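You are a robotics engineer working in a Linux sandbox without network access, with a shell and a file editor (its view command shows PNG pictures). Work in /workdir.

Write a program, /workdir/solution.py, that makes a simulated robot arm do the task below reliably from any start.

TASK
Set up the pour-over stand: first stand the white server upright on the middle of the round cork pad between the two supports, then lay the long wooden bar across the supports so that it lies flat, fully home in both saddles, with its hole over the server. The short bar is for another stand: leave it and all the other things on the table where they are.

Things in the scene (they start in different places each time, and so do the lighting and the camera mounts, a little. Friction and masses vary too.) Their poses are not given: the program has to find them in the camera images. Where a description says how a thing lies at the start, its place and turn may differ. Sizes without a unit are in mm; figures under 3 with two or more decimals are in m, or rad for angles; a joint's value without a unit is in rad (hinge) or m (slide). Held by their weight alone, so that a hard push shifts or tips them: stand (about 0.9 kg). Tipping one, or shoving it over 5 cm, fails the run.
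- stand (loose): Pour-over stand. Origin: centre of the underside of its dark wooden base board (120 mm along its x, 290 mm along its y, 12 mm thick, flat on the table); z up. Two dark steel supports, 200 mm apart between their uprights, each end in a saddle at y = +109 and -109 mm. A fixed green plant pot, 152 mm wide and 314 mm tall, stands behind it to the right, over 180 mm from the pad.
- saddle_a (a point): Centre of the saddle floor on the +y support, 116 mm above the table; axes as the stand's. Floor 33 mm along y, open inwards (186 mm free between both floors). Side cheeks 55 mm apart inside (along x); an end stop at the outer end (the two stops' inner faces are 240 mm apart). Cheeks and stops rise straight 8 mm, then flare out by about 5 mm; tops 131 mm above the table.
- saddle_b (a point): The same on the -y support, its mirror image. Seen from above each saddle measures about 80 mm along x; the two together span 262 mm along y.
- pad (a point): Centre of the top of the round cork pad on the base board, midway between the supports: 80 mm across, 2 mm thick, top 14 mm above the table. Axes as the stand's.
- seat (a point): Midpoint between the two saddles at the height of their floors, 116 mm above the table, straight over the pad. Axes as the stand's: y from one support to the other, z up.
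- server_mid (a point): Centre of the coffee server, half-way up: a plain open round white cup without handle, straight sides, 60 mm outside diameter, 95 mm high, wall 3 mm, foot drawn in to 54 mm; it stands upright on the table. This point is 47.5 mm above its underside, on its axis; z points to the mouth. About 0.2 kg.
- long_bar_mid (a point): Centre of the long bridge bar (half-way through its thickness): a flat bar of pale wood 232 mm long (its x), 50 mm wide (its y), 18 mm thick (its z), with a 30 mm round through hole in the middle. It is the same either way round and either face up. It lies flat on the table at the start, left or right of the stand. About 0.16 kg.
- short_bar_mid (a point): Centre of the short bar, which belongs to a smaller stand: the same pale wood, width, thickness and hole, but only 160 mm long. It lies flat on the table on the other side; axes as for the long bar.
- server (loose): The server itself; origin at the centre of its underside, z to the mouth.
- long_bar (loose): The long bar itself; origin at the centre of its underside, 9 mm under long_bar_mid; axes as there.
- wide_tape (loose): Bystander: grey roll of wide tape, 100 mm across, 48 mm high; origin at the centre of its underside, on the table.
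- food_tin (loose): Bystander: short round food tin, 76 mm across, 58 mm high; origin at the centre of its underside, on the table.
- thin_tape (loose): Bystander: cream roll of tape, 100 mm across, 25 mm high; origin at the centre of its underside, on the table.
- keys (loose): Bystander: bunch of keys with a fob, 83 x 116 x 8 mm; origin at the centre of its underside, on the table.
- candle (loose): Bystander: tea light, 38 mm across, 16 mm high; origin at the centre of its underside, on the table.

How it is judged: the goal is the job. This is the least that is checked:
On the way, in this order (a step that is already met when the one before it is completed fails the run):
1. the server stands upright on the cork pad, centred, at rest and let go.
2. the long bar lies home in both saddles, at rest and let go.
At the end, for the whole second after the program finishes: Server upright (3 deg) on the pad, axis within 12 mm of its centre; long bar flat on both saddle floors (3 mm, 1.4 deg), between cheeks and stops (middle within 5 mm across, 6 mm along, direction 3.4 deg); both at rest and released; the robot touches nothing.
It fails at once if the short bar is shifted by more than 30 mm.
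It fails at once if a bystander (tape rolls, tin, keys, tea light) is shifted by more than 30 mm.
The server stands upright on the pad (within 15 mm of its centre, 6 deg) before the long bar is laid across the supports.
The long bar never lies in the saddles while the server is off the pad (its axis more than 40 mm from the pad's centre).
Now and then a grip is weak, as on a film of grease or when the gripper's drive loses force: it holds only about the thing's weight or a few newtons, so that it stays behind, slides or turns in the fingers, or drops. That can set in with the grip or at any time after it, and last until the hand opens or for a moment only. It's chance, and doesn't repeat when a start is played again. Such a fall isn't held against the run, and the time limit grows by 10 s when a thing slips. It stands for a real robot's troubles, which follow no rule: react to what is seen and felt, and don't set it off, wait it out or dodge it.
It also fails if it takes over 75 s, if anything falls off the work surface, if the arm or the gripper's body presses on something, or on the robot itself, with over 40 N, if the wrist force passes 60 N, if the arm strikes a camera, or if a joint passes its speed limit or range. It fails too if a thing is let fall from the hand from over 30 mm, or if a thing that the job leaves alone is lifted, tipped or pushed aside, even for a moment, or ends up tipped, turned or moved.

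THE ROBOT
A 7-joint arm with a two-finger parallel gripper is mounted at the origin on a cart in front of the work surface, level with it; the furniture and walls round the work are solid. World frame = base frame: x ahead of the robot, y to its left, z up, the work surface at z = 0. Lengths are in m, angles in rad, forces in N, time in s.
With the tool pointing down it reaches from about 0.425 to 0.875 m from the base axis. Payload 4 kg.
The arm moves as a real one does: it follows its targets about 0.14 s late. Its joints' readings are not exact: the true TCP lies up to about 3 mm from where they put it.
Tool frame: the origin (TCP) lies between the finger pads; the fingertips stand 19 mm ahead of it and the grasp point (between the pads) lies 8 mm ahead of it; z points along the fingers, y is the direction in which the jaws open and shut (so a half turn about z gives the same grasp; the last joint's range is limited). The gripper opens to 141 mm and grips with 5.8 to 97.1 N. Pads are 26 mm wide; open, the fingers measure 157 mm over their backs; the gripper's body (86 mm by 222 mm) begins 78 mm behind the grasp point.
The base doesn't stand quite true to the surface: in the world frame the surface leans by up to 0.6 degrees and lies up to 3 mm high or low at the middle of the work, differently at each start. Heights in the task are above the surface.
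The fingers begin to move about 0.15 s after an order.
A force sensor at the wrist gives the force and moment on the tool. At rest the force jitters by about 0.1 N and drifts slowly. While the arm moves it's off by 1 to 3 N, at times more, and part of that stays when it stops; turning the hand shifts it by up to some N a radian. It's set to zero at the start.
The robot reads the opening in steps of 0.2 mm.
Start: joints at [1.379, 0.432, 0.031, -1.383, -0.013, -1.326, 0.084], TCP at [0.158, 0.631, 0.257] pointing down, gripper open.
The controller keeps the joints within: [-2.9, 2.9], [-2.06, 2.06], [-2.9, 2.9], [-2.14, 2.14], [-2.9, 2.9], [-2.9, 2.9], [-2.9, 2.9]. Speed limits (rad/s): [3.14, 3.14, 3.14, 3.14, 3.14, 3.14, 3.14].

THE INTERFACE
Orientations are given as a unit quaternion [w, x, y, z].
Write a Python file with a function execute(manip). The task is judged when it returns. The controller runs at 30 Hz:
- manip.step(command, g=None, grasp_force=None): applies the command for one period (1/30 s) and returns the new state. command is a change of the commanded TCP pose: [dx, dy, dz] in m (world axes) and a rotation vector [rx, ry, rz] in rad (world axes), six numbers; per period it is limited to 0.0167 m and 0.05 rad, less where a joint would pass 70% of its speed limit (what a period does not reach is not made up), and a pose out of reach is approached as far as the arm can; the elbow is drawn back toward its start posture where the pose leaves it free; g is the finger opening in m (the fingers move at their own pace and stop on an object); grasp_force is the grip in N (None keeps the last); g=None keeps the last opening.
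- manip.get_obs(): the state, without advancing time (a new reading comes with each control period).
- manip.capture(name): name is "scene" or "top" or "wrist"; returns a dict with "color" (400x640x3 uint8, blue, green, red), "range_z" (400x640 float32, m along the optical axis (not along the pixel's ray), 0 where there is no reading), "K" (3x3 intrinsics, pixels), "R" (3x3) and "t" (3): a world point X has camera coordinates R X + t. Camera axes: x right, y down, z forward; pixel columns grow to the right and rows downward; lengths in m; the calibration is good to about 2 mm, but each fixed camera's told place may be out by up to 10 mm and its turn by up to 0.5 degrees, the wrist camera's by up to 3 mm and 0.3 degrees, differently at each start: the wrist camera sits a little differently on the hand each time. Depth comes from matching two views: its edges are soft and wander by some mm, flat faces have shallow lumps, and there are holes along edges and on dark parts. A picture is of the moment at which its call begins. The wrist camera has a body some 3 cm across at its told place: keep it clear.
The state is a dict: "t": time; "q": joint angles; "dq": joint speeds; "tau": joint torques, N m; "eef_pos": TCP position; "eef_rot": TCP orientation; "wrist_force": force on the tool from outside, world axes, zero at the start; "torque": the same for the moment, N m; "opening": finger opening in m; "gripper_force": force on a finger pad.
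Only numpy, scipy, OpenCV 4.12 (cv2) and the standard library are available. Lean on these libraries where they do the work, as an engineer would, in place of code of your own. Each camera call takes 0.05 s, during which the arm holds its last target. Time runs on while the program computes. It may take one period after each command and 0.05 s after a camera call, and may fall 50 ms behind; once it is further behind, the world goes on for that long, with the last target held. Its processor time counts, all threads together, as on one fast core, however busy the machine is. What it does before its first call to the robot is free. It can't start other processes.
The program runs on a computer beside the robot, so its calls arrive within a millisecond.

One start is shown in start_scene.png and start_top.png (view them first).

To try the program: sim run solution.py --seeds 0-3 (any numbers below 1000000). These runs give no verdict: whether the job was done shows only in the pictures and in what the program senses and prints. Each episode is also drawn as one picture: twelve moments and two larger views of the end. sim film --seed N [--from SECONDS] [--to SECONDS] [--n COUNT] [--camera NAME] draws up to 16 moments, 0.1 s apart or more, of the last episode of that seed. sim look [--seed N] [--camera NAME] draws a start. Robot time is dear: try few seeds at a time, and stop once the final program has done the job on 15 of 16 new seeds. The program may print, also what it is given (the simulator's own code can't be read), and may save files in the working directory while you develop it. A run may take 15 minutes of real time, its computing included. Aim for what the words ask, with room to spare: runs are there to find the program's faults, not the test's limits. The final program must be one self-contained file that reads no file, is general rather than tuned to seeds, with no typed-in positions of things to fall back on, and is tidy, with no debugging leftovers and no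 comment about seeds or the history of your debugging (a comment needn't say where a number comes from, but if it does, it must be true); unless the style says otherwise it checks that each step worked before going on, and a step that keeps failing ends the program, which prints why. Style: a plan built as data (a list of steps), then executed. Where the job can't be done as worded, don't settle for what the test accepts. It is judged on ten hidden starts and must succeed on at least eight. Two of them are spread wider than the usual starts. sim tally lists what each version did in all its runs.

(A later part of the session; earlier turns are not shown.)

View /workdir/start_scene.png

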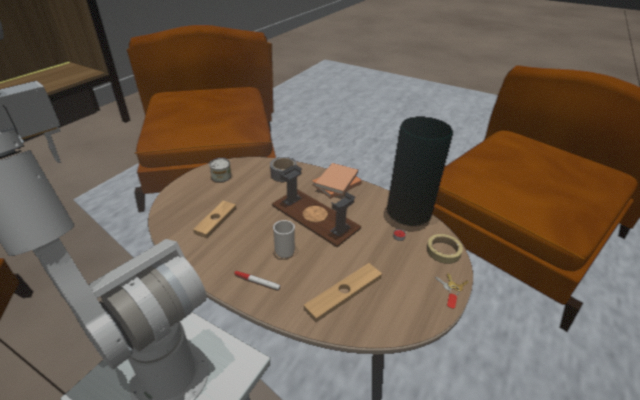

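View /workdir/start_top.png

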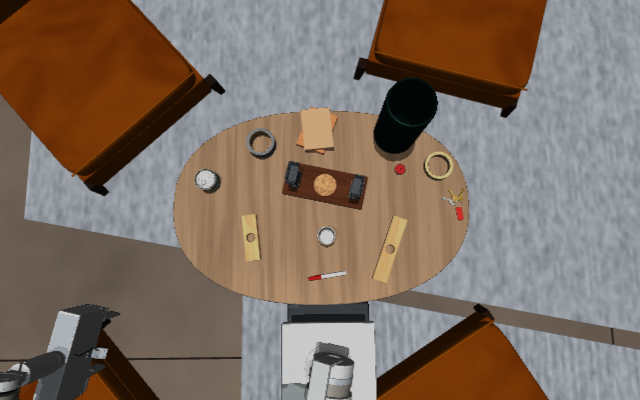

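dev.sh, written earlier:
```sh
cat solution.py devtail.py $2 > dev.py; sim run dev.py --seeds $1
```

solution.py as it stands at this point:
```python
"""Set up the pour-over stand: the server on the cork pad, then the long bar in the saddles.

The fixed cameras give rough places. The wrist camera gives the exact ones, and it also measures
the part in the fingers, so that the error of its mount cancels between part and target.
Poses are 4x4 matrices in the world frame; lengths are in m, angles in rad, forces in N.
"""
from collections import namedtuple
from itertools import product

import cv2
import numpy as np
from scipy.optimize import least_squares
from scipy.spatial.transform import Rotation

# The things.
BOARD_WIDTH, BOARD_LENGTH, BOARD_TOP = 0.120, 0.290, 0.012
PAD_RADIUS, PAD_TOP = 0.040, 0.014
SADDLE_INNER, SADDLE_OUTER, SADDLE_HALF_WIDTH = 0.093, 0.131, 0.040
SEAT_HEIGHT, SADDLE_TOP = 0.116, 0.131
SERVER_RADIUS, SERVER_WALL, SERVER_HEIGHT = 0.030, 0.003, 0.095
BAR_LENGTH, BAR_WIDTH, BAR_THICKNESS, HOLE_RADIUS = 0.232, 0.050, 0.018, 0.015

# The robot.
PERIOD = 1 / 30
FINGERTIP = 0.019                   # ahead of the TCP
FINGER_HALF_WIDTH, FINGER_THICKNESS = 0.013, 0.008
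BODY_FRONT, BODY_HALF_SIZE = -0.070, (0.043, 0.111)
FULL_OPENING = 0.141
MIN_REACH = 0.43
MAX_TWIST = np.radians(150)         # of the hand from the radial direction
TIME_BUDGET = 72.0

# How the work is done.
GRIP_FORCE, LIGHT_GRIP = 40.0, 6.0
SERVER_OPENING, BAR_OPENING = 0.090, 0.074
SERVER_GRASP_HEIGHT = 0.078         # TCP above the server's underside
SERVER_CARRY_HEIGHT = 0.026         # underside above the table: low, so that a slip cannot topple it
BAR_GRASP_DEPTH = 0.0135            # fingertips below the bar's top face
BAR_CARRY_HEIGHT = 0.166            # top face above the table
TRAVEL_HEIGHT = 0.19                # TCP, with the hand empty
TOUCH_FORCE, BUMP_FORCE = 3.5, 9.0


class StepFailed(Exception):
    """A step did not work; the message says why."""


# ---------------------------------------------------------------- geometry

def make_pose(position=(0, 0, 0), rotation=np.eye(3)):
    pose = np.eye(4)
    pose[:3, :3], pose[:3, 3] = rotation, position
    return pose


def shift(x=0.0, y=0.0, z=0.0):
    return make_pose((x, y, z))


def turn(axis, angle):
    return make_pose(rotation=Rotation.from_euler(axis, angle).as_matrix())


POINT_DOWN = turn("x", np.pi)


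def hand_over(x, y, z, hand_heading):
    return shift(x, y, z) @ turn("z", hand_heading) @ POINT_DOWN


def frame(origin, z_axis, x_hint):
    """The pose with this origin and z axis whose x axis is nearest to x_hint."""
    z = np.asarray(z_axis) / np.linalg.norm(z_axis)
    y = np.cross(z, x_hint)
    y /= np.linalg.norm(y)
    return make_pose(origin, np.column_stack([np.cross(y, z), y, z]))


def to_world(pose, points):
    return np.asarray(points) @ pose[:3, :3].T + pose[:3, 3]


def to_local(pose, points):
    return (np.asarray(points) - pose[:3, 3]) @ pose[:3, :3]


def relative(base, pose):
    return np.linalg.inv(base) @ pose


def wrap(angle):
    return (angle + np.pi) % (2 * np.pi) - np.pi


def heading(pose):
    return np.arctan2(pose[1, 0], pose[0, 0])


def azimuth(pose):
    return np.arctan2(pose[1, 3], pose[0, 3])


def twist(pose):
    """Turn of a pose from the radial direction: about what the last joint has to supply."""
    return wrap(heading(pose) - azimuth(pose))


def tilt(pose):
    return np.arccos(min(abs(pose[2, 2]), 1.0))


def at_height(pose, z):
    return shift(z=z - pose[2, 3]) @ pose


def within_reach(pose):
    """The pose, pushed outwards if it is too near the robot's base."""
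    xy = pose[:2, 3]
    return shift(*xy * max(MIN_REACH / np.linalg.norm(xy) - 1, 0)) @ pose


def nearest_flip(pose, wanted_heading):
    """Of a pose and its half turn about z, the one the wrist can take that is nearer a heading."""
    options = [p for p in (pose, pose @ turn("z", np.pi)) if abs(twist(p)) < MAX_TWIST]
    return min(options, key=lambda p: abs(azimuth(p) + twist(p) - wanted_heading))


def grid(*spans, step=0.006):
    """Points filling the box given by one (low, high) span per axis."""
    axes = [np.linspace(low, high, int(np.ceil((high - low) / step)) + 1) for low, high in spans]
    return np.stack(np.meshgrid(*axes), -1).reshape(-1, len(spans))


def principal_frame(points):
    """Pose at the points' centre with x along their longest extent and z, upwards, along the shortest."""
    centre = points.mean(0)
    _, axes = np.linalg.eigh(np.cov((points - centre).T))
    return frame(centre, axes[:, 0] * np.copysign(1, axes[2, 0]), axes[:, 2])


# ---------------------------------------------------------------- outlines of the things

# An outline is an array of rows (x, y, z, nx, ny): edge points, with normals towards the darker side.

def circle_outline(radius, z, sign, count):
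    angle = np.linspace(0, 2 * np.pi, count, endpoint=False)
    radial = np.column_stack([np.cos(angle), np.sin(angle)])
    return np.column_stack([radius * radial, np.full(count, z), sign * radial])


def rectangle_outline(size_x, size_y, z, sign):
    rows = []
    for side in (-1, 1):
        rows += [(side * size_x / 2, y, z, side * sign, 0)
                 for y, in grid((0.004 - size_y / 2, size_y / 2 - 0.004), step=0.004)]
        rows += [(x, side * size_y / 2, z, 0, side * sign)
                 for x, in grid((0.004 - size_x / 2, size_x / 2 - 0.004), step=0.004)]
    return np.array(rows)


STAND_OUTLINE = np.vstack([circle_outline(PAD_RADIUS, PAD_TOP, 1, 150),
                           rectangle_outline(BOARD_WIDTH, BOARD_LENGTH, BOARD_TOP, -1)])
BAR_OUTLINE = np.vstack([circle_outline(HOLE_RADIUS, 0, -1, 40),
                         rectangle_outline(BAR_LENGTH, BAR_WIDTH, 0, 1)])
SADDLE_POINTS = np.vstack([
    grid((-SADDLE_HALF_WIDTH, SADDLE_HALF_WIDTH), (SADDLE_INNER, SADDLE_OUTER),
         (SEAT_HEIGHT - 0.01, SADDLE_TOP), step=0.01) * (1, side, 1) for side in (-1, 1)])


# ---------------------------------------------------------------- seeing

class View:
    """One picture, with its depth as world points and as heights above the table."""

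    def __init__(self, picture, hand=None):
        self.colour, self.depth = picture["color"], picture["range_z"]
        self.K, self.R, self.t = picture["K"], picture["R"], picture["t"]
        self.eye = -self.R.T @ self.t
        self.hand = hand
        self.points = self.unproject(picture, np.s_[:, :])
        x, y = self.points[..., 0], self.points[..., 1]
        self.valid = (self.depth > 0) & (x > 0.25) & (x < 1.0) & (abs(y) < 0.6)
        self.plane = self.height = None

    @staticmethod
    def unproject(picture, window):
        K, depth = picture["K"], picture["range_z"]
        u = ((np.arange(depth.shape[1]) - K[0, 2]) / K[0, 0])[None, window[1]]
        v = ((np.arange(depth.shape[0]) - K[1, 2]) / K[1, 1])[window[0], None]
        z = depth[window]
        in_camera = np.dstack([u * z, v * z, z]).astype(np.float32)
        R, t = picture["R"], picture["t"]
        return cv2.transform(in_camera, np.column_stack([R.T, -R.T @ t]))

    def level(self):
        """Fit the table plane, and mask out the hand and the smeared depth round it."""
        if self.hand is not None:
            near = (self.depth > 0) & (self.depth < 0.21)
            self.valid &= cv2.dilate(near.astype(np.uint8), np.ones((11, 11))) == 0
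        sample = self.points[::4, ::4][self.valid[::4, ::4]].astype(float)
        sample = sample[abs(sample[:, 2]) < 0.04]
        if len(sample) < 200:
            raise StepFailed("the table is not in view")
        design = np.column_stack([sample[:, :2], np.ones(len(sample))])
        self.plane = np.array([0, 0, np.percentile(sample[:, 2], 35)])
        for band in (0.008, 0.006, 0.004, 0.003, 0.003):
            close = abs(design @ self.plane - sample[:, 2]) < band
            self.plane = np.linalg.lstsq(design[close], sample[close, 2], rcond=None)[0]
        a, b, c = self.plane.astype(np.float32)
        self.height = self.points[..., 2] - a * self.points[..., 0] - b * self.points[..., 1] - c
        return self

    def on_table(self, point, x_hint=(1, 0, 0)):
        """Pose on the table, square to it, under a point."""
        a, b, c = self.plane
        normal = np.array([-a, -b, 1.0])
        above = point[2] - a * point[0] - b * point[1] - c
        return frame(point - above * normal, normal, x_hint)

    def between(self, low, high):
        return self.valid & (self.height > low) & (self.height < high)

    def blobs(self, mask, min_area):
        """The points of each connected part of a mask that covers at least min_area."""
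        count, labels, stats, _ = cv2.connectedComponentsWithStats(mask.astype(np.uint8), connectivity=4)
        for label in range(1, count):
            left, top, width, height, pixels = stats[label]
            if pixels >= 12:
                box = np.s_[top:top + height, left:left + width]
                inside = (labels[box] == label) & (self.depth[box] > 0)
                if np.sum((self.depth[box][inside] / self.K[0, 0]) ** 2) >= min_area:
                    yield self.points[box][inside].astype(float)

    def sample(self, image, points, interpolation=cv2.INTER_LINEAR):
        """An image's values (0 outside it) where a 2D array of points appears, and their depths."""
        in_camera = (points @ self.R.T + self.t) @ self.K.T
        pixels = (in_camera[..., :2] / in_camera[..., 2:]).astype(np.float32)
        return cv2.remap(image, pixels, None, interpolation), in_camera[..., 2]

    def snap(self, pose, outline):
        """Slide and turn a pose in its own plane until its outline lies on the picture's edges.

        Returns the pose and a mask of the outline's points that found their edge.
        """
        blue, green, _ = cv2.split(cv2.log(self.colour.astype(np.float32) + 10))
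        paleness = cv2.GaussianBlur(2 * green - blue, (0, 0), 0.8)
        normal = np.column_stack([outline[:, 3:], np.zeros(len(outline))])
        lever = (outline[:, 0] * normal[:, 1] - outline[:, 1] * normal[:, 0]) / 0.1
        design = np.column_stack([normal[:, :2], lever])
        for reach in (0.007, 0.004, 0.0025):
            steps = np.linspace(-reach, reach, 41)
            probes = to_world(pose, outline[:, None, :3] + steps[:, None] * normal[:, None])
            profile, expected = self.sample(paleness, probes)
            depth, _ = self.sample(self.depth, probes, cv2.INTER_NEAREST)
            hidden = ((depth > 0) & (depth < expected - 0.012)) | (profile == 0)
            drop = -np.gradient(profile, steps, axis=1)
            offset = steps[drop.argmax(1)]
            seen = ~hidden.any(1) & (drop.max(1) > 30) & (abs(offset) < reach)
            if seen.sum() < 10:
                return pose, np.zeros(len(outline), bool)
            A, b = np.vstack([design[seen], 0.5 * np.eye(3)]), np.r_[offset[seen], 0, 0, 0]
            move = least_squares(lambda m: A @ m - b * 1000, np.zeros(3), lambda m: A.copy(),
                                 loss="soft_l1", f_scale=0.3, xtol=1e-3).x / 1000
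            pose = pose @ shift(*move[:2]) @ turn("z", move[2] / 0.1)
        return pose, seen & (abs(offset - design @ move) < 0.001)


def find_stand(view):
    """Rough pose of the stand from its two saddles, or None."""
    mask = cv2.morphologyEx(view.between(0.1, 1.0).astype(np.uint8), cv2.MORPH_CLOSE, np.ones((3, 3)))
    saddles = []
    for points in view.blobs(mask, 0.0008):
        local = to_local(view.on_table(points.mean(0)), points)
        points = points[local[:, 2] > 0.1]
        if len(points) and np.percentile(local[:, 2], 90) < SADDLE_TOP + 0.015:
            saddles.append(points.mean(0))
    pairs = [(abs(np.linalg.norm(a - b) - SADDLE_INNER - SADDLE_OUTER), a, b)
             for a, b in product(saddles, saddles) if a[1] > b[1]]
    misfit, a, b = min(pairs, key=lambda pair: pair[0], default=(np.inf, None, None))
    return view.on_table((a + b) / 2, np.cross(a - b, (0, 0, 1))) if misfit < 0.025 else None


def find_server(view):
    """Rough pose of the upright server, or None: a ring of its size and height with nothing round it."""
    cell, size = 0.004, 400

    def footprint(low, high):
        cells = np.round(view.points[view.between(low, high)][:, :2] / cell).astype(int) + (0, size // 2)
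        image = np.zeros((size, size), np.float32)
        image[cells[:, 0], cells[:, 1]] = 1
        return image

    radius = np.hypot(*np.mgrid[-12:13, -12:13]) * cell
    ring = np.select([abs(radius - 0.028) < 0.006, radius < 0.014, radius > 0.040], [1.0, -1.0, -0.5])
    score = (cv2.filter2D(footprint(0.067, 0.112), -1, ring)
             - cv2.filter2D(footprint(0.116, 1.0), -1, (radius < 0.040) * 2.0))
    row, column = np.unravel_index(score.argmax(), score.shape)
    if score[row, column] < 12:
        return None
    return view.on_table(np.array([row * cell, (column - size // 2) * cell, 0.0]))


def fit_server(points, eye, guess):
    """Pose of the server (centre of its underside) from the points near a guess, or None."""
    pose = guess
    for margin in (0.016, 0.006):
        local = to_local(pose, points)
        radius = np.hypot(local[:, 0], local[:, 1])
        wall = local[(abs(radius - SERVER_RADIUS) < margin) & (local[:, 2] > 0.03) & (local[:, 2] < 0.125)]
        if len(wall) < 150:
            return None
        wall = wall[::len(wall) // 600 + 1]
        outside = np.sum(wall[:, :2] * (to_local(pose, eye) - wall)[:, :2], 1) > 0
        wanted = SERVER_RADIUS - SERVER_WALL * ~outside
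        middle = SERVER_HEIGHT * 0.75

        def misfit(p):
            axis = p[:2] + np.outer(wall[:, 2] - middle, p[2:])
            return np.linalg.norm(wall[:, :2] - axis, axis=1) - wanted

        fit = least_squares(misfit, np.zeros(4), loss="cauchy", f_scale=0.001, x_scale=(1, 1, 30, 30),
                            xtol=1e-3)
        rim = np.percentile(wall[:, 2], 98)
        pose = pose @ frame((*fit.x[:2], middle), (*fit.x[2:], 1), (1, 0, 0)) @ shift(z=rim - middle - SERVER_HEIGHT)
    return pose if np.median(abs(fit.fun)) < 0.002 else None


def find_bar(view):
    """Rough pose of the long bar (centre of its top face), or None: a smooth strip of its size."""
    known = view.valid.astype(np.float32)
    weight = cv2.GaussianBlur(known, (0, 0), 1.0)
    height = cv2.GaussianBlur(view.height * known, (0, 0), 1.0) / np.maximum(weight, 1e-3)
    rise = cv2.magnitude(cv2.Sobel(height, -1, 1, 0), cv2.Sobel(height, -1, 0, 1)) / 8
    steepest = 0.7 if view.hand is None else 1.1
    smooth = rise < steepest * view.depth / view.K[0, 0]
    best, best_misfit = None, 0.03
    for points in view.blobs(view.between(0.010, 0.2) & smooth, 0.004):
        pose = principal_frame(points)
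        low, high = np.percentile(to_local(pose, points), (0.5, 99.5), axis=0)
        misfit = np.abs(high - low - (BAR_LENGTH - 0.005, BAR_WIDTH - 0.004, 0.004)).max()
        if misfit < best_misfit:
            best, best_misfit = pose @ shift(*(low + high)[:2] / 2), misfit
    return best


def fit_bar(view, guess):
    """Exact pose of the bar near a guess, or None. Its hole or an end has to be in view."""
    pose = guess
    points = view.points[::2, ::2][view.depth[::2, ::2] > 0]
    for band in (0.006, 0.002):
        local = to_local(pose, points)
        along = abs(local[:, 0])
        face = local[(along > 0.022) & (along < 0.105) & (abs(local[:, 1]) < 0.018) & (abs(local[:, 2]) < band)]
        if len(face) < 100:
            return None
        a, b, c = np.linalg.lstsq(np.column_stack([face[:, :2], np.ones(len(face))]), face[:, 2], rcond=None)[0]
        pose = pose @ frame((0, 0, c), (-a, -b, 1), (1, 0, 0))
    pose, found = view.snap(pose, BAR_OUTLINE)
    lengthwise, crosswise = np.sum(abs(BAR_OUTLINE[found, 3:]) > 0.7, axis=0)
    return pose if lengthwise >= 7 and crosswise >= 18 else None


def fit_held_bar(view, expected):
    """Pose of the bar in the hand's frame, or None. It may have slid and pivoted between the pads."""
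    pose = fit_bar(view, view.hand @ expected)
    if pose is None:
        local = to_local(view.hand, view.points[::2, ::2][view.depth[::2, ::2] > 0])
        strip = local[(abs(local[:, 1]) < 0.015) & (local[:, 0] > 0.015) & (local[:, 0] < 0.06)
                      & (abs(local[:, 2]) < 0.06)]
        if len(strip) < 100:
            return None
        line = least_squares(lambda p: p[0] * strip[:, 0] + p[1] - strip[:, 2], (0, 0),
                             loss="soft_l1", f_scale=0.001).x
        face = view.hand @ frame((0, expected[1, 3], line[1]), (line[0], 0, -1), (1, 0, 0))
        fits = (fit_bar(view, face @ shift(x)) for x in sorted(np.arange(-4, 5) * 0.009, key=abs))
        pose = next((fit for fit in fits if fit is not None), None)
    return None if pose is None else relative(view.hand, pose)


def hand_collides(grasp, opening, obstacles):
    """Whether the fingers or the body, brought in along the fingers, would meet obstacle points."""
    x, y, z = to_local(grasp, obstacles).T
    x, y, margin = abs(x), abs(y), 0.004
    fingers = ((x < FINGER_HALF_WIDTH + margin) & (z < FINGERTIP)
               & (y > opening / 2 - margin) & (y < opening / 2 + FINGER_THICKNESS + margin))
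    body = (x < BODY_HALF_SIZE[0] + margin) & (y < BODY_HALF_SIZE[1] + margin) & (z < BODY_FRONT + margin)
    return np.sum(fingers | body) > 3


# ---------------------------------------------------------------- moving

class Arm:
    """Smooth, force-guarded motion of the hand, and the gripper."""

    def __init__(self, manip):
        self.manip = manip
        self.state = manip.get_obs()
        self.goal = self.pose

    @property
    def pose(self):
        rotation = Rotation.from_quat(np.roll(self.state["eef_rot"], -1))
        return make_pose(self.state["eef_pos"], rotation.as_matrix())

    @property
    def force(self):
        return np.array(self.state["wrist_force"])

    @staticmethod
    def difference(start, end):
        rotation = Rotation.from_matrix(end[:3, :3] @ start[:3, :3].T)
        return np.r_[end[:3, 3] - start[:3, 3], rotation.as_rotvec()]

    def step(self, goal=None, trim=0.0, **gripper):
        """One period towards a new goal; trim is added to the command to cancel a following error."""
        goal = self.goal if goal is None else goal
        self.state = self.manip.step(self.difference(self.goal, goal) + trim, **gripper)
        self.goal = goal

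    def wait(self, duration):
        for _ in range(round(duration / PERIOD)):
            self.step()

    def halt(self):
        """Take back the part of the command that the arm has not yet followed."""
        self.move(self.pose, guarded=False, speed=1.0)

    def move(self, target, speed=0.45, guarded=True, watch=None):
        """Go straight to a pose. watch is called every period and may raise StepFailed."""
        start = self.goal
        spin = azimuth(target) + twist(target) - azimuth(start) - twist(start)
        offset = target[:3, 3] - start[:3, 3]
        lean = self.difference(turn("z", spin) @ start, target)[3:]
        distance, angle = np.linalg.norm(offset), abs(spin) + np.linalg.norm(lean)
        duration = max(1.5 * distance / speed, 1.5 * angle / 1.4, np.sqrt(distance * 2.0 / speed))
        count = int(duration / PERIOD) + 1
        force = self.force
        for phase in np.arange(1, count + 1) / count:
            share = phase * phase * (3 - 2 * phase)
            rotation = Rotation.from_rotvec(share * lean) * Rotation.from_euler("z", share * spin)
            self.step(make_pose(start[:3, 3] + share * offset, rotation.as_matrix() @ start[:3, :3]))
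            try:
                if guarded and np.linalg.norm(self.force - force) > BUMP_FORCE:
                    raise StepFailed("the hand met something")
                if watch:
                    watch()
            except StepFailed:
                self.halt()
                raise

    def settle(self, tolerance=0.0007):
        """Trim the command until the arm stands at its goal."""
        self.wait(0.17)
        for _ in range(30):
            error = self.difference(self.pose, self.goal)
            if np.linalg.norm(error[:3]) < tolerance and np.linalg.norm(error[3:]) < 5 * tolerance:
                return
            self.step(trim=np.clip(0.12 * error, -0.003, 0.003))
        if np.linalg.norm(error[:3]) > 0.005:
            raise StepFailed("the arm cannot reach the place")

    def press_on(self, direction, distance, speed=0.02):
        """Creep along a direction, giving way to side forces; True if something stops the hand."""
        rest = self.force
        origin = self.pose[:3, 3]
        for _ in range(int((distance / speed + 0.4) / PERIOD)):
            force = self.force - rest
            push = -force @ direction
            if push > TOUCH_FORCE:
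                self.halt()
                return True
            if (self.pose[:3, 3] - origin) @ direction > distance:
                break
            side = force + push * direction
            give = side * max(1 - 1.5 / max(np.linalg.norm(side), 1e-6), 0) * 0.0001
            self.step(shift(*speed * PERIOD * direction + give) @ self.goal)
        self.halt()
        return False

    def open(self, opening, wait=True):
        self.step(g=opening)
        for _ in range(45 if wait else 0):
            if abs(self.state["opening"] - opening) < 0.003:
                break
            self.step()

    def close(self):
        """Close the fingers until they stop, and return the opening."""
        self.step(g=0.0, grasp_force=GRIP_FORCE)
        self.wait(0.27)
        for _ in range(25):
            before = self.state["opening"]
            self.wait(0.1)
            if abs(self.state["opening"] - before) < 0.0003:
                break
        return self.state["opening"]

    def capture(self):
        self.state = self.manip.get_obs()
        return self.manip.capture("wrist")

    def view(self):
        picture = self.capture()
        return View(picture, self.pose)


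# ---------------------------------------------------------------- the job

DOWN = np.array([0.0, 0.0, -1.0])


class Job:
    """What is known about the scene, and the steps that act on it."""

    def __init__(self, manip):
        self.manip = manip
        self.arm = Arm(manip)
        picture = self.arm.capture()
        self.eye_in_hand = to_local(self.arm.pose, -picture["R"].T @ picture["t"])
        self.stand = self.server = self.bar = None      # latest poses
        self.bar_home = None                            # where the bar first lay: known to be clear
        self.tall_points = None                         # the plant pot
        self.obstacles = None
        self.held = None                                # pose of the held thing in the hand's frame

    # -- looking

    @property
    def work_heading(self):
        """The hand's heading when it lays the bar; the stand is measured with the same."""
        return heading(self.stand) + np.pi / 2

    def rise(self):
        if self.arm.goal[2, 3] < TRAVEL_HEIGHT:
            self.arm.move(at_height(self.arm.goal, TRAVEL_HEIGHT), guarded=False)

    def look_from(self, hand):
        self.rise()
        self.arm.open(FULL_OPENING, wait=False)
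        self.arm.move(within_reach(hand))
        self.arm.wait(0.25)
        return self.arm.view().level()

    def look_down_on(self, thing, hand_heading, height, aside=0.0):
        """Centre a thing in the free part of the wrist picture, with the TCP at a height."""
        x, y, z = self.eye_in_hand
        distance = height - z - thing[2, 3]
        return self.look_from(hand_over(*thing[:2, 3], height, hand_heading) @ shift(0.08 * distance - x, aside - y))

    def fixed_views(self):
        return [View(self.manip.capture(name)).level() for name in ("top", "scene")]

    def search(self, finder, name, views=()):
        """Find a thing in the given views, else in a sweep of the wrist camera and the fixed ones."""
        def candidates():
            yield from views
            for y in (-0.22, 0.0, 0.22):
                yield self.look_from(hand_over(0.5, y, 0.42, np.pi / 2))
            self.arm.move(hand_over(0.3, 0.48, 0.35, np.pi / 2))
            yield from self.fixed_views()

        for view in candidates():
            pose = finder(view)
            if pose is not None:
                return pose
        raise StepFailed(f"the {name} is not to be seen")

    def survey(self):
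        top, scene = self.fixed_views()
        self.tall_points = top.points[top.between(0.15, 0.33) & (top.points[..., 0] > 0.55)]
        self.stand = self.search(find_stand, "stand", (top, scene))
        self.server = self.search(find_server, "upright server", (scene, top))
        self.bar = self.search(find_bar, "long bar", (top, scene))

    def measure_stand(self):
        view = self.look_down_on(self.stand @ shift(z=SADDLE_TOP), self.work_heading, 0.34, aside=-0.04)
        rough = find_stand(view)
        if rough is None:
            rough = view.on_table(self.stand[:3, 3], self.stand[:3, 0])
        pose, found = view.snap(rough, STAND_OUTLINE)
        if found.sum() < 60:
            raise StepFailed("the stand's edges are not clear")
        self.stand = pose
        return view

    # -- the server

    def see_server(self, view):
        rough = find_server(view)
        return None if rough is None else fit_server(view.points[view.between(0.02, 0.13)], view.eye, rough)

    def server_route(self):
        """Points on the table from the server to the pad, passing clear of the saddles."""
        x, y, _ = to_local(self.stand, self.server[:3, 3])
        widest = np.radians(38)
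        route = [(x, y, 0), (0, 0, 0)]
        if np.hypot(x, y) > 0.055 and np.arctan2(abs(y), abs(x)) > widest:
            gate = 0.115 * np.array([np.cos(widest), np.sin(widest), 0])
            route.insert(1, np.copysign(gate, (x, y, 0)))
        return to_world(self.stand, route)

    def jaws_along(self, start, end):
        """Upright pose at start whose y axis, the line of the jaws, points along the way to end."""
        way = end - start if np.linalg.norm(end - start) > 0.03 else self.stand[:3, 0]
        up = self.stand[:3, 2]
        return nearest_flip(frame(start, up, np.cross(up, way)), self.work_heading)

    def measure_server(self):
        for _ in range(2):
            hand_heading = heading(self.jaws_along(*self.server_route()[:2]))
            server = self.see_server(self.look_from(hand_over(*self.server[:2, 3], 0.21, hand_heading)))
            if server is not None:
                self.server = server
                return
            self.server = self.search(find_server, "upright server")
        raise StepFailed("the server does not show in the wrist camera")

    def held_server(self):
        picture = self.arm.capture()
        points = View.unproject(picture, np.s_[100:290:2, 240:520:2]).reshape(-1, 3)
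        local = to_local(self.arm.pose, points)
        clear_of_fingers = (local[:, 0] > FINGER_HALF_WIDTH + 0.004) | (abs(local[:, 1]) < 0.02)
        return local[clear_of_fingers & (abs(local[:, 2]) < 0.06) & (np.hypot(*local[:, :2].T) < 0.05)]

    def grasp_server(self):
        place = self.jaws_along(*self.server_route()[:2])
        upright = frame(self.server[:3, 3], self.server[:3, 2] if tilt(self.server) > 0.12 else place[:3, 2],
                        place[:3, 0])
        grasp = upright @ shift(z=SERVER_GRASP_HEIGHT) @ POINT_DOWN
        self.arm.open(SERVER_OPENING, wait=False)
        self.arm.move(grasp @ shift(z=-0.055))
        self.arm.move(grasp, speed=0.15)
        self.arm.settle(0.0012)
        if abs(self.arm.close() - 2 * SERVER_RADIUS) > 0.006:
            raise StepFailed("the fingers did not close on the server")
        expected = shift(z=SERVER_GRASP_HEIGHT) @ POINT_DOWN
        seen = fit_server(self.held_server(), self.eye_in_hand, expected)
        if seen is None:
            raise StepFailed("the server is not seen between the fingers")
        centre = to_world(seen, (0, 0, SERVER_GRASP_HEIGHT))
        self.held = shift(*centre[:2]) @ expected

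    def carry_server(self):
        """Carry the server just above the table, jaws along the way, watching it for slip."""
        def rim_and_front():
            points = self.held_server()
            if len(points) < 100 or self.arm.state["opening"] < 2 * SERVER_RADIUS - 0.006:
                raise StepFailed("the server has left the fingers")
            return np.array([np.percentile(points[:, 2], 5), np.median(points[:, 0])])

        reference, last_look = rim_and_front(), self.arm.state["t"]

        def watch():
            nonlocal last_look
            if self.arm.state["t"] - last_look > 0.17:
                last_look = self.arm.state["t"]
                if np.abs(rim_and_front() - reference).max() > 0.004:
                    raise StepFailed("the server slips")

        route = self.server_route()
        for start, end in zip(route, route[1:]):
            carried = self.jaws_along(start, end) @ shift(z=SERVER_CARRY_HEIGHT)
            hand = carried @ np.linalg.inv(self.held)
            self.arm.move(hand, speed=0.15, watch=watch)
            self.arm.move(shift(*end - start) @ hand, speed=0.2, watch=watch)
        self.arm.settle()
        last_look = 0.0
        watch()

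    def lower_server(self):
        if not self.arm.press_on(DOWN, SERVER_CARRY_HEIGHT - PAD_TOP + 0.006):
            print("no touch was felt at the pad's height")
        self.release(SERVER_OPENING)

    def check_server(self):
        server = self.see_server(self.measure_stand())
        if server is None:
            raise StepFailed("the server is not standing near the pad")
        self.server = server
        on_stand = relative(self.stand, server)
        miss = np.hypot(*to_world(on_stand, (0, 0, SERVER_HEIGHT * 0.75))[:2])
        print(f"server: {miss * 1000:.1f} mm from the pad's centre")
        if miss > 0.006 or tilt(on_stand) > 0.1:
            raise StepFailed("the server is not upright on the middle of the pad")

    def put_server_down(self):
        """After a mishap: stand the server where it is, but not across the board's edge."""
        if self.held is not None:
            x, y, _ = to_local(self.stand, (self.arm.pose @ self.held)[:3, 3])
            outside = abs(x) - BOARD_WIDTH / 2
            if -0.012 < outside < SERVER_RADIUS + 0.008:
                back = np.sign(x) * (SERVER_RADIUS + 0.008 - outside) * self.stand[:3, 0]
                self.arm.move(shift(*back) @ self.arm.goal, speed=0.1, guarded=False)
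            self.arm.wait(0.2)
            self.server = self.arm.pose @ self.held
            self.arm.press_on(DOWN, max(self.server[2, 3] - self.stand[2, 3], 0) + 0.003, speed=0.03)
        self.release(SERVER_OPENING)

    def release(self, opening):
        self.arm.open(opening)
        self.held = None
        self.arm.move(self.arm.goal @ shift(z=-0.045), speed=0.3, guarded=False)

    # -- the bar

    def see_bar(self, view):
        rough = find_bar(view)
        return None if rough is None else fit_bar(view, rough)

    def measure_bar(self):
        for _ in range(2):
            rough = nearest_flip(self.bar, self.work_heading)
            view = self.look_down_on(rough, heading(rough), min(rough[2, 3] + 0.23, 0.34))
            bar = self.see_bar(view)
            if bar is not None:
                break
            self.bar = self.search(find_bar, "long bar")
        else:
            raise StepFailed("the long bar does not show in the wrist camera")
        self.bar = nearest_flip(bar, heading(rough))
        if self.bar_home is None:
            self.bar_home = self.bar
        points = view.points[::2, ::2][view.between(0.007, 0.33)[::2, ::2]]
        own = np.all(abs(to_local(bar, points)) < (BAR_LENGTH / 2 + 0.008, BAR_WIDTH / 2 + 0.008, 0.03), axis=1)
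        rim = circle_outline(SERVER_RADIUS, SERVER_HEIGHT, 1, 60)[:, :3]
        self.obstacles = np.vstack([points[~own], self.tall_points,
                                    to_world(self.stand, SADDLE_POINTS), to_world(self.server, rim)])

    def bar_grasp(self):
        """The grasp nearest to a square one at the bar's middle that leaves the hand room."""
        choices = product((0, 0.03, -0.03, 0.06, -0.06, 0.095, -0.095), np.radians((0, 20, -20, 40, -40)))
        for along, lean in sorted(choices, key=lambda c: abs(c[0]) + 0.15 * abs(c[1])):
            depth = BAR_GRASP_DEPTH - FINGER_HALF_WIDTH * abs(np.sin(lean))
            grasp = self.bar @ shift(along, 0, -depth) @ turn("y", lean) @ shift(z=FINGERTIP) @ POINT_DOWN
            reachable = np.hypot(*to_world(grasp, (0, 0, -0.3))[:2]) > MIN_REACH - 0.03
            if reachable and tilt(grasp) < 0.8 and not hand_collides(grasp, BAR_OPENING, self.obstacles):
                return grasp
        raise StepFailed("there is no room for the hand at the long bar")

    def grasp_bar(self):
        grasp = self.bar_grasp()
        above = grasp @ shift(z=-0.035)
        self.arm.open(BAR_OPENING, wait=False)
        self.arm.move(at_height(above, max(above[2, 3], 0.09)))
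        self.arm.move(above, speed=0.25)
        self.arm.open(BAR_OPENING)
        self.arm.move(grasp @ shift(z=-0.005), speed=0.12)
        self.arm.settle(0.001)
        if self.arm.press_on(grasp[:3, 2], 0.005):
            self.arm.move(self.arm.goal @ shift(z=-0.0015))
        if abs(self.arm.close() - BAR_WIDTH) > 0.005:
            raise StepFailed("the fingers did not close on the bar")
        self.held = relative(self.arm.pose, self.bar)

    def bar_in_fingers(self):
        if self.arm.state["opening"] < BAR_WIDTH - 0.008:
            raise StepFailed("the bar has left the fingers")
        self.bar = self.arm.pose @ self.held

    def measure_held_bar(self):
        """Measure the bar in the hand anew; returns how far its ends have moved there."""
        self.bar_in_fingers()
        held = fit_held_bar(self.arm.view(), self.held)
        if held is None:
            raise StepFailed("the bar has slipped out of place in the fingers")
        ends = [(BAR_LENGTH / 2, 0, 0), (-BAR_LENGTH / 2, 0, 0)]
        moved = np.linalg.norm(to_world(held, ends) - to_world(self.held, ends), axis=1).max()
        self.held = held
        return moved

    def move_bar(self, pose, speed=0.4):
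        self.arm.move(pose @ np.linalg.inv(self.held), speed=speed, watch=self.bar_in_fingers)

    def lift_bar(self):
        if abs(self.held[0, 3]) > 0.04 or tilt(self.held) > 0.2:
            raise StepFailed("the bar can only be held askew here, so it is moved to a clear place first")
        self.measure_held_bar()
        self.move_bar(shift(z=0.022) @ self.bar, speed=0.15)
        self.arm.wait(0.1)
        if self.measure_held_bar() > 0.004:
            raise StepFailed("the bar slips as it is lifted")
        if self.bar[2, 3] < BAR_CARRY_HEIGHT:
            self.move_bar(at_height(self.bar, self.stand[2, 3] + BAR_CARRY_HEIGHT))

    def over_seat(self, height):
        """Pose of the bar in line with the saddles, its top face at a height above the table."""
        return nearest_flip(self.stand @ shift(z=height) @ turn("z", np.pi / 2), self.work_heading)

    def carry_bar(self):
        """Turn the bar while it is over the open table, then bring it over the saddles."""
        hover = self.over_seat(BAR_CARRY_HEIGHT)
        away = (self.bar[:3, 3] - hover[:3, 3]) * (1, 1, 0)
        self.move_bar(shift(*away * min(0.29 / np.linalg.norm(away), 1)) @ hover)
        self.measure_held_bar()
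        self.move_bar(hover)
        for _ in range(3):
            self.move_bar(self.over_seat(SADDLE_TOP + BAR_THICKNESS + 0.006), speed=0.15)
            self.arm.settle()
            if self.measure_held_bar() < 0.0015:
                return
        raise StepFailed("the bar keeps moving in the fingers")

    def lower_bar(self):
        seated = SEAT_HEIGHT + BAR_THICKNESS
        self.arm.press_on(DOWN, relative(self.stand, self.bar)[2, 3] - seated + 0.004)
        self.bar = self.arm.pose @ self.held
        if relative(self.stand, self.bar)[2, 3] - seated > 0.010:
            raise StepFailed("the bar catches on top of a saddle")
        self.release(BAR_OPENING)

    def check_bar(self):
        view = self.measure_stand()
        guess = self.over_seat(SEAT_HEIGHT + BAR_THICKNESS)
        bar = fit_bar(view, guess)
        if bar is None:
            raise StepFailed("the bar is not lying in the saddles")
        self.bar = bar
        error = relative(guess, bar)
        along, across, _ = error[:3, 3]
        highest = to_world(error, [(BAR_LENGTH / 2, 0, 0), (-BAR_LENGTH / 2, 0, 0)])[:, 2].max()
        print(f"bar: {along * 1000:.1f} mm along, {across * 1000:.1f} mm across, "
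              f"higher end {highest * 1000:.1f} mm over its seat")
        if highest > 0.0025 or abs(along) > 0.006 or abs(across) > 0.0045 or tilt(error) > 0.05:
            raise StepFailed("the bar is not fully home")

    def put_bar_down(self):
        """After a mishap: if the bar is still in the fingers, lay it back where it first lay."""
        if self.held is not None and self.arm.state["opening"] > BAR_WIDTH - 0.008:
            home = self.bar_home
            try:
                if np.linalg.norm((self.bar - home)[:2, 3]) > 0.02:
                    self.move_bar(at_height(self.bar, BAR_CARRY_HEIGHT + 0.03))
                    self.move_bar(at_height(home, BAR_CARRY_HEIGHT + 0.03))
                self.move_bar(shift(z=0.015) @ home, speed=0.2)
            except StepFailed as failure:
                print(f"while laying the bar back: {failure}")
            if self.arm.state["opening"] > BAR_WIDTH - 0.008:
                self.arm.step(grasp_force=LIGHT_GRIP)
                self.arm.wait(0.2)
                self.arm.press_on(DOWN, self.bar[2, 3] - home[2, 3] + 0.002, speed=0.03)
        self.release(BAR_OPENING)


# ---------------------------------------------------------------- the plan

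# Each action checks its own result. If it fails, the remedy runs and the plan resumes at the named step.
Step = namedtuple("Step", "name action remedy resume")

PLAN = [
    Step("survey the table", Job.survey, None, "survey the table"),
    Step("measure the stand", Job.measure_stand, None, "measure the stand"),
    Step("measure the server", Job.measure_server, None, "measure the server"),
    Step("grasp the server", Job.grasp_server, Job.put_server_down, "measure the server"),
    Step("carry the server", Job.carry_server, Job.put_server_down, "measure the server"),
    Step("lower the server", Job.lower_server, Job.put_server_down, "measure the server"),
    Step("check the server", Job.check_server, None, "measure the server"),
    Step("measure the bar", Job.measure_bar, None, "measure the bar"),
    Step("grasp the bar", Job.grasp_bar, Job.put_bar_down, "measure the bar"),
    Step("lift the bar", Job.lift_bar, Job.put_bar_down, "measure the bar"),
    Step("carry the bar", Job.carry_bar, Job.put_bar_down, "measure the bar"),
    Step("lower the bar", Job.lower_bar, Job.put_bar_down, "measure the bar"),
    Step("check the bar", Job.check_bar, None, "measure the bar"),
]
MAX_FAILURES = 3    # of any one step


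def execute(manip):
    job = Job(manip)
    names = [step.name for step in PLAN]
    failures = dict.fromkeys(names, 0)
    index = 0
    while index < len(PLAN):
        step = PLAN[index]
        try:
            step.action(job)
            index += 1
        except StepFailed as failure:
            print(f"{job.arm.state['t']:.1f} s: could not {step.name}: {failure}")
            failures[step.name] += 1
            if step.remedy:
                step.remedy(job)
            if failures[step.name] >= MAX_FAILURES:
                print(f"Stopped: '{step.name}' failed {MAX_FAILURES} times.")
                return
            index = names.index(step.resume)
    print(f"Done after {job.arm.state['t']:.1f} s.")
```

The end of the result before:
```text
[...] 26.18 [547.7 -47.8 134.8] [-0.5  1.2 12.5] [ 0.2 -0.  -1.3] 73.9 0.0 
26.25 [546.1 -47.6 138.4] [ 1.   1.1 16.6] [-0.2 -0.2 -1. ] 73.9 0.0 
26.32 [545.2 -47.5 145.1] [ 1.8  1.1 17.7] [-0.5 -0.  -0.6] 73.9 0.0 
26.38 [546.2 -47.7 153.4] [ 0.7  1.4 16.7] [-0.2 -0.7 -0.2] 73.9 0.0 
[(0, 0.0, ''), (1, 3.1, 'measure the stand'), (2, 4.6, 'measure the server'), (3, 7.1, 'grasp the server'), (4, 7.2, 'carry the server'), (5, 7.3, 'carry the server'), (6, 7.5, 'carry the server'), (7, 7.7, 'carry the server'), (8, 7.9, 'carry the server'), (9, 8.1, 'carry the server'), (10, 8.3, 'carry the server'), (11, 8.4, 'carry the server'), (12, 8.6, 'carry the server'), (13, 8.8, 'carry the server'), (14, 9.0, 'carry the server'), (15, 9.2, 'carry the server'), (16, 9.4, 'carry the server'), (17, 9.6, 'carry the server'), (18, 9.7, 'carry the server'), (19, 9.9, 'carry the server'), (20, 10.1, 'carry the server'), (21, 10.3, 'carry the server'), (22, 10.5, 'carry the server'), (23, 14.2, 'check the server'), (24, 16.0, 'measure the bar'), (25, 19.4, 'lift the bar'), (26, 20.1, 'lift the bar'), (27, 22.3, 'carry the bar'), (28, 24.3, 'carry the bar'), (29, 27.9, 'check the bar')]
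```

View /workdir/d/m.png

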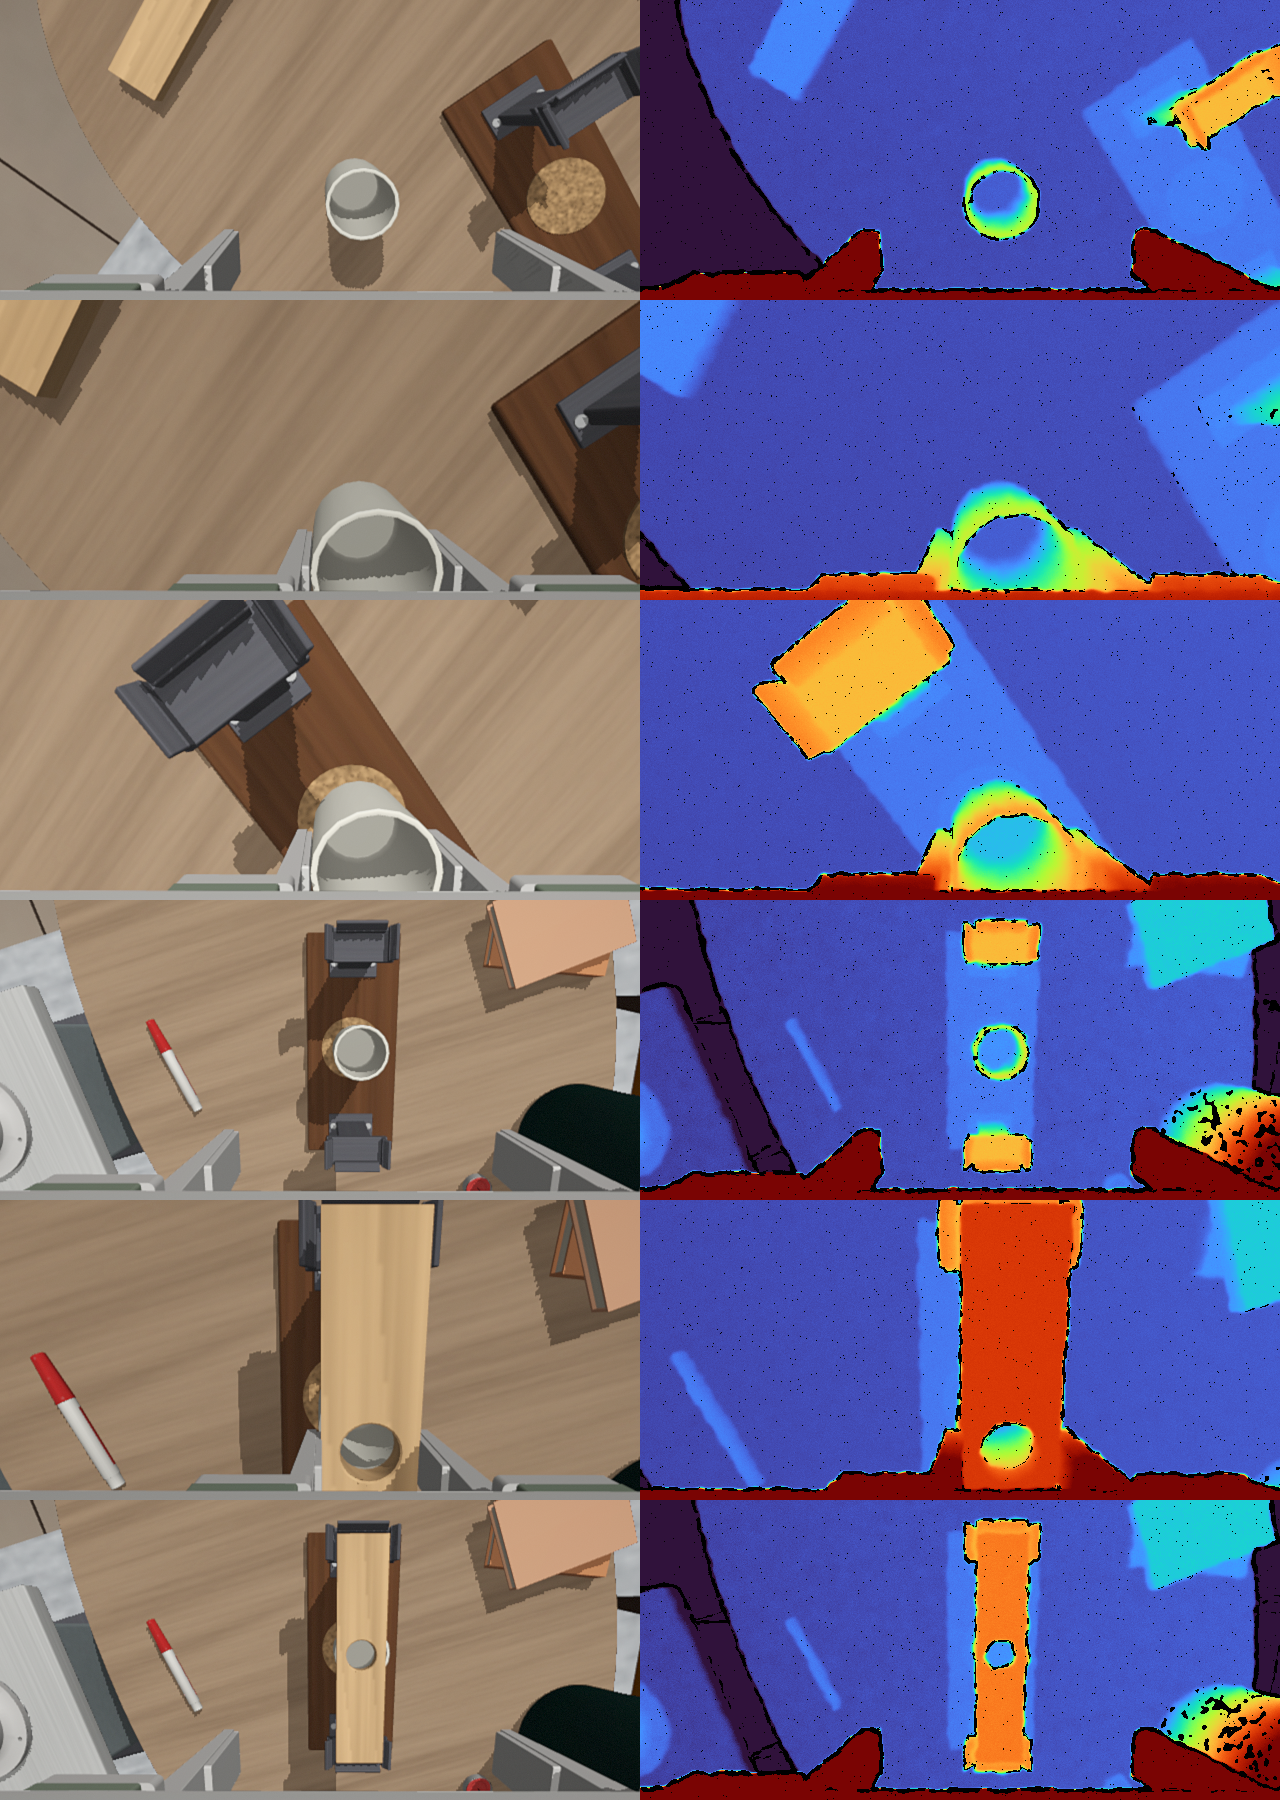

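```bash
cd /workdir; python3 - <<'E'
s=open('solution.py').read()
def rep(a,b):
    global s
    assert s.count(a)==1,a
    s=s.replace(a,b)
rep("def snap(self, pose, outline):","def snap(self, pose, outline, hue=PALE_WOOD):")
rep('''        blue, green, _ = cv2.split(cv2.log(self.colour.astype(np.float32) + 10))
        paleness = cv2.GaussianBlur(2 * green - blue, (0, 0), 0.8)
''','''        paleness = cv2.GaussianBlur(cv2.transform(cv2.log(self.colour.astype(np.float32) + 10), hue), (0, 0), 0.8)
''')
rep('''SADDLE_POINTS =''','''RIM_OUTLINE = np.vstack([circle_outline(SERVER_RADIUS, SERVER_HEIGHT, 1, 60),
                         circle_outline(SERVER_RADIUS - SERVER_WALL, SERVER_HEIGHT, -1, 60)])
PALE_WOOD, WHITE = np.array([[-1.0, 2.0, 0.0]]), np.array([[1.5, 0.0, 0.0]])    # weights on log B, G, R
SADDLE_POINTS =''')
rep('''    for points in view.blobs(view.between(0.010, 0.2) & smooth, 0.004):
''','''    raised = view.between(0.010, 0.2)
    for points in chain(view.blobs(raised & smooth, 0.004), view.blobs(raised, 0.004)):
''')
rep("import product","import chain, product")
a=s.index("    def press_on");b=s.index("    def open(")
s=s[:a]+'''    def press_on(self, direction, distance, speed=0.018):
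        """Creep along a direction, giving way to side forces; True if something stops the hand."""
        rest = self.force
        count = max(int(np.ceil(distance / speed / PERIOD)), 1)
        for advance in [distance / count] * count + [0.0] * 7:      # the arm arrives late
            force = self.force - rest
            push = -force @ direction
            if push > TOUCH_FORCE:
                self.move(shift(*-0.0005 * direction) @ self.pose, guarded=False, speed=1.0)
                return True
            side = force + push * direction
            give = side * max(1 - 1.5 / max(np.linalg.norm(side), 1e-6), 0) * 0.0001
            self.step(shift(*advance * direction + give) @ self.goal)
        return False

'''+s[b:]
rep('''        rim = circle_outline(SERVER_RADIUS, SERVER_HEIGHT, 1, 60)[:, :3]
''','')
rep("to_world(self.server, rim)","to_world(self.server, RIM_OUTLINE[:, :3])")
open('solution.py','w').write(s)
E
cat > off2.py <<'E'
import pickle,sys,glob
from solution import *
np.set_printoptions(precision=1,suppress=True)
def hp(o): return make_pose(o['eef_pos'],Rotation.from_quat(np.roll(o['eef_rot'],-1)).as_matrix())
for f in sys.argv[1:]:
  L=pickle.load(open(f,'rb'));print(f)
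  for n,o,c,ev in L['pics']:
    if n!='wrist':
        v=View(c).level();print(n,[x(v) is not None for x in (find_stand,find_server,find_bar)]);continue
    if ev in('measure the stand','check the server','check the bar'):
        v=View(c,hp(o)).level();r=find_stand(v)
        p,k=v.snap(r if r is not None else p,STAND_OUTLINE);print(ev,r is not None,p[:3,3]*1e3,round(np.degrees(heading(p)),2),k[:150].sum(),k[150:].sum())
    if ev in('measure the server','check the server'):
        v=View(c,hp(o)).level();r=find_server(v)
        if r is None: print('none');continue
        s=fit_server(v.points[v.between(.02,.13)],v.eye,r)
        if s is None: print('nofit');continue
        top=to_world(s,(0,0,.095));u=v.on_table(top)@shift(z=.014*(ev[0]=='c'))
        q,k=v.snap(u,RIM_OUTLINE,WHITE)
        print('  ',ev,to_local(p,top)*1e3,round(np.degrees(tilt(s)),1),to_local(p,to_world(q,(0,0,.095)))*1e3,k[:60].sum(),k[60:].sum())
E
python3 off2.py d/r351.pkl; sh dev.sh 0-5
```

```text
d/r351.pkl
top [True, False, False]
scene [True, True, True]
measure the stand True [551.1 -46.3  -2.3] -16.92 145 118
   measure the server [-178.9  129.7   92.3] 0.8 [-178.7  129.7   95. ] 59 60
check the server True [550.8 -46.3  -2.3] -16.77 80 119
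   check the server [  4.3  -0.1 102.9] 0.9 [  4.2   0.3 109. ] 57 57
check the bar False [550.8 -46.6  -2.3] -16.79 40 128
seed 0: ran (30.28 s)
  peaks (forces smoothed over 0.04 s; joint_speed as a share of its limit): {'wrist_N': 11.75, 'joint_speed': 0.36}
  printed:
    server: 0.5 mm from the pad's centre
    bar: 0.2 mm along, 1.3 mm across, higher end 0.0 mm over its seat
    Done after 28.9 s.
    0.0:survey 0.0:measure 2.9:measure 4.2:grasp 6.7:carry 9.6:lower 11.7:check 13.3:measure 16.0:grasp 19.4:lift 21.0:carry 25.4:lower 27.7:check
    d/r2016.pkl
seed 1: stopped at 41.82 s: the program stopped with an error, or used up its computing time (41.82 s)
  peaks (forces smoothed over 0.04 s; joint_speed as a share of its limit): {'wrist_N': 17.2, 'joint_speed': 0.44}
  printed:
    Traceback (most recent call last):
      File "/workdir/dev.py", line 910, in execute
        pickle.dump(L,open(fn,'wb'))
        ~~~~~~~~~~~^^^^^^^^^^^^^^^^^
    OSError: [Errno 27] File too large
    10.8 s: could not carry the server: the arm cannot reach the place
    16.9 s: could not carry the server: the server slips
    server: 1.4 mm from the pad's centre
    bar: 3.4 mm along, -0.7 mm across, higher end -0.0 mm over its seat
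    Done after 41.8 s.
    0.0:survey 0.0:measure 2.9:measure 4.2:grasp 7.0:carry 12.8:measure 13.9:grasp 16.1:carry 19.2:measure 20.4:grasp 22.6:carry 24.4:lower 26.4:check 28.1:measure 29.7:grasp 33.1:lift 34.7:carry 38.0:lower 40.5:check
    d/r1848.pkl
seed 2: ran (29.82 s, 0.13 s of it while the program computed)
  peaks (forces smoothed over 0.04 s; joint_speed as a share of its limit): {'wrist_N': 10.89, 'joint_speed': 0.42}
  printed:
    server: 2.1 mm from the pad's centre
    bar: 0.6 mm along, 0.4 mm across, higher end 0.4 mm over its seat
    Done after 28.3 s.
    0.0:survey 0.0:measure 2.9:measure 4.2:grasp 6.5:carry 11.9:lower 13.9:check 15.5:measure 17.1:grasp 20.6:lift 22.2:carry 24.7:lower 27.0:check
    d/r2687.pkl
seed 3: ran (27.96 s, 0.09 s of it while the program computed)
  peaks (forces smoothed over 0.04 s; joint_speed as a share of its limit): {'wrist_N': 6.58, 'joint_speed': 0.35}
  printed:
    server: 1.5 mm from the pad's centre
    bar: 1.0 mm along, 1.1 mm across, higher end -0.2 mm over its seat
    Done after 26.5 s.
    0.0:survey 0.0:measure 2.9:measure 4.2:grasp 6.9:carry 9.6:lower 11.8:check 13.4:measure 15.1:grasp 18.5:lift 20.1:carry 22.8:lower 25.2:check
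    d/r1137.pkl
seed 4: stopped at 41.62 s: the program stopped with an error, or used up its computing time (41.62 s)
  peaks (forces smoothed over 0.04 s; joint_speed as a share of its limit): {'wrist_N': 30.7, 'joint_speed': 0.53}
  printed:
    Traceback (most recent call last):
      File "/workdir/dev.py", line 910, in execute
        pickle.dump(L,open(fn,'wb'))
        ~~~~~~~~~~~^^^^^^^^^^^^^^^^^
    OSError: [Errno 27] File too large
    11.1 s: could not carry the server: the hand met something
    server: 2.7 mm from the pad's centre
    bar: -0.2 mm along, 0.6 mm across, higher end 1.1 mm over its seat
    Done after 41.6 s.
    0.0:survey 0.0:measure 3.0:measure 4.5:grasp 10.5:carry 12.6:measure 13.8:grasp 16.5:carry 24.9:lower 26.9:check 28.6:measure 30.2:grasp 33.7:lift 35.2:carry 38.0:lower 40.3:check
    d/r2020.pkl
seed 5: stopped at 38.78 s: the program stopped with an error, or used up its computing time (38.78 s)
  peaks (forces smoothed over 0.04 s; joint_speed as a share of its limit): {'wrist_N': 11.26, 'joint_speed': 0.35}
  printed:
    Traceback (most recent call last):
      File "/workdir/dev.py", line 910, in execute
        pickle.dump(L,open(fn,'wb'))
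        ~~~~~~~~~~~^^^^^^^^^^^^^^^^^
    OSError: [Errno 27] File too large
    7.8 s: could not carry the server: the hand met something
    server: 2.1 mm from the pad's centre
    bar: 0.3 mm along, 0.3 mm across, higher end 0.2 mm over its seat
    Done after 38.7 s.
    0.0:survey 0.0:measure 2.8:measure 4.7:grasp 7.4:carry 10.0:measure 11.2:grasp 13.5:carry 21.3:lower 23.3:check 25.0:measure 27.0:grasp 30.4:lift 32.0:carry 35.0:lower 37.4:check
    d/r1727.pkl
seed 0 drawn, picture: /workdir/pics/film_10_0.png
seed 1 drawn, picture: /workdir/pics/film_10_1.png
seed 2 drawn, picture: /workdir/pics/film_10_2.png
seed 3 drawn, picture: /workdir/pics/film_10_3.png
seed 4 drawn, picture: /workdir/pics/film_10_4.png
seed 5 drawn, picture: /workdir/pics/film_10_5.png
6 run
```

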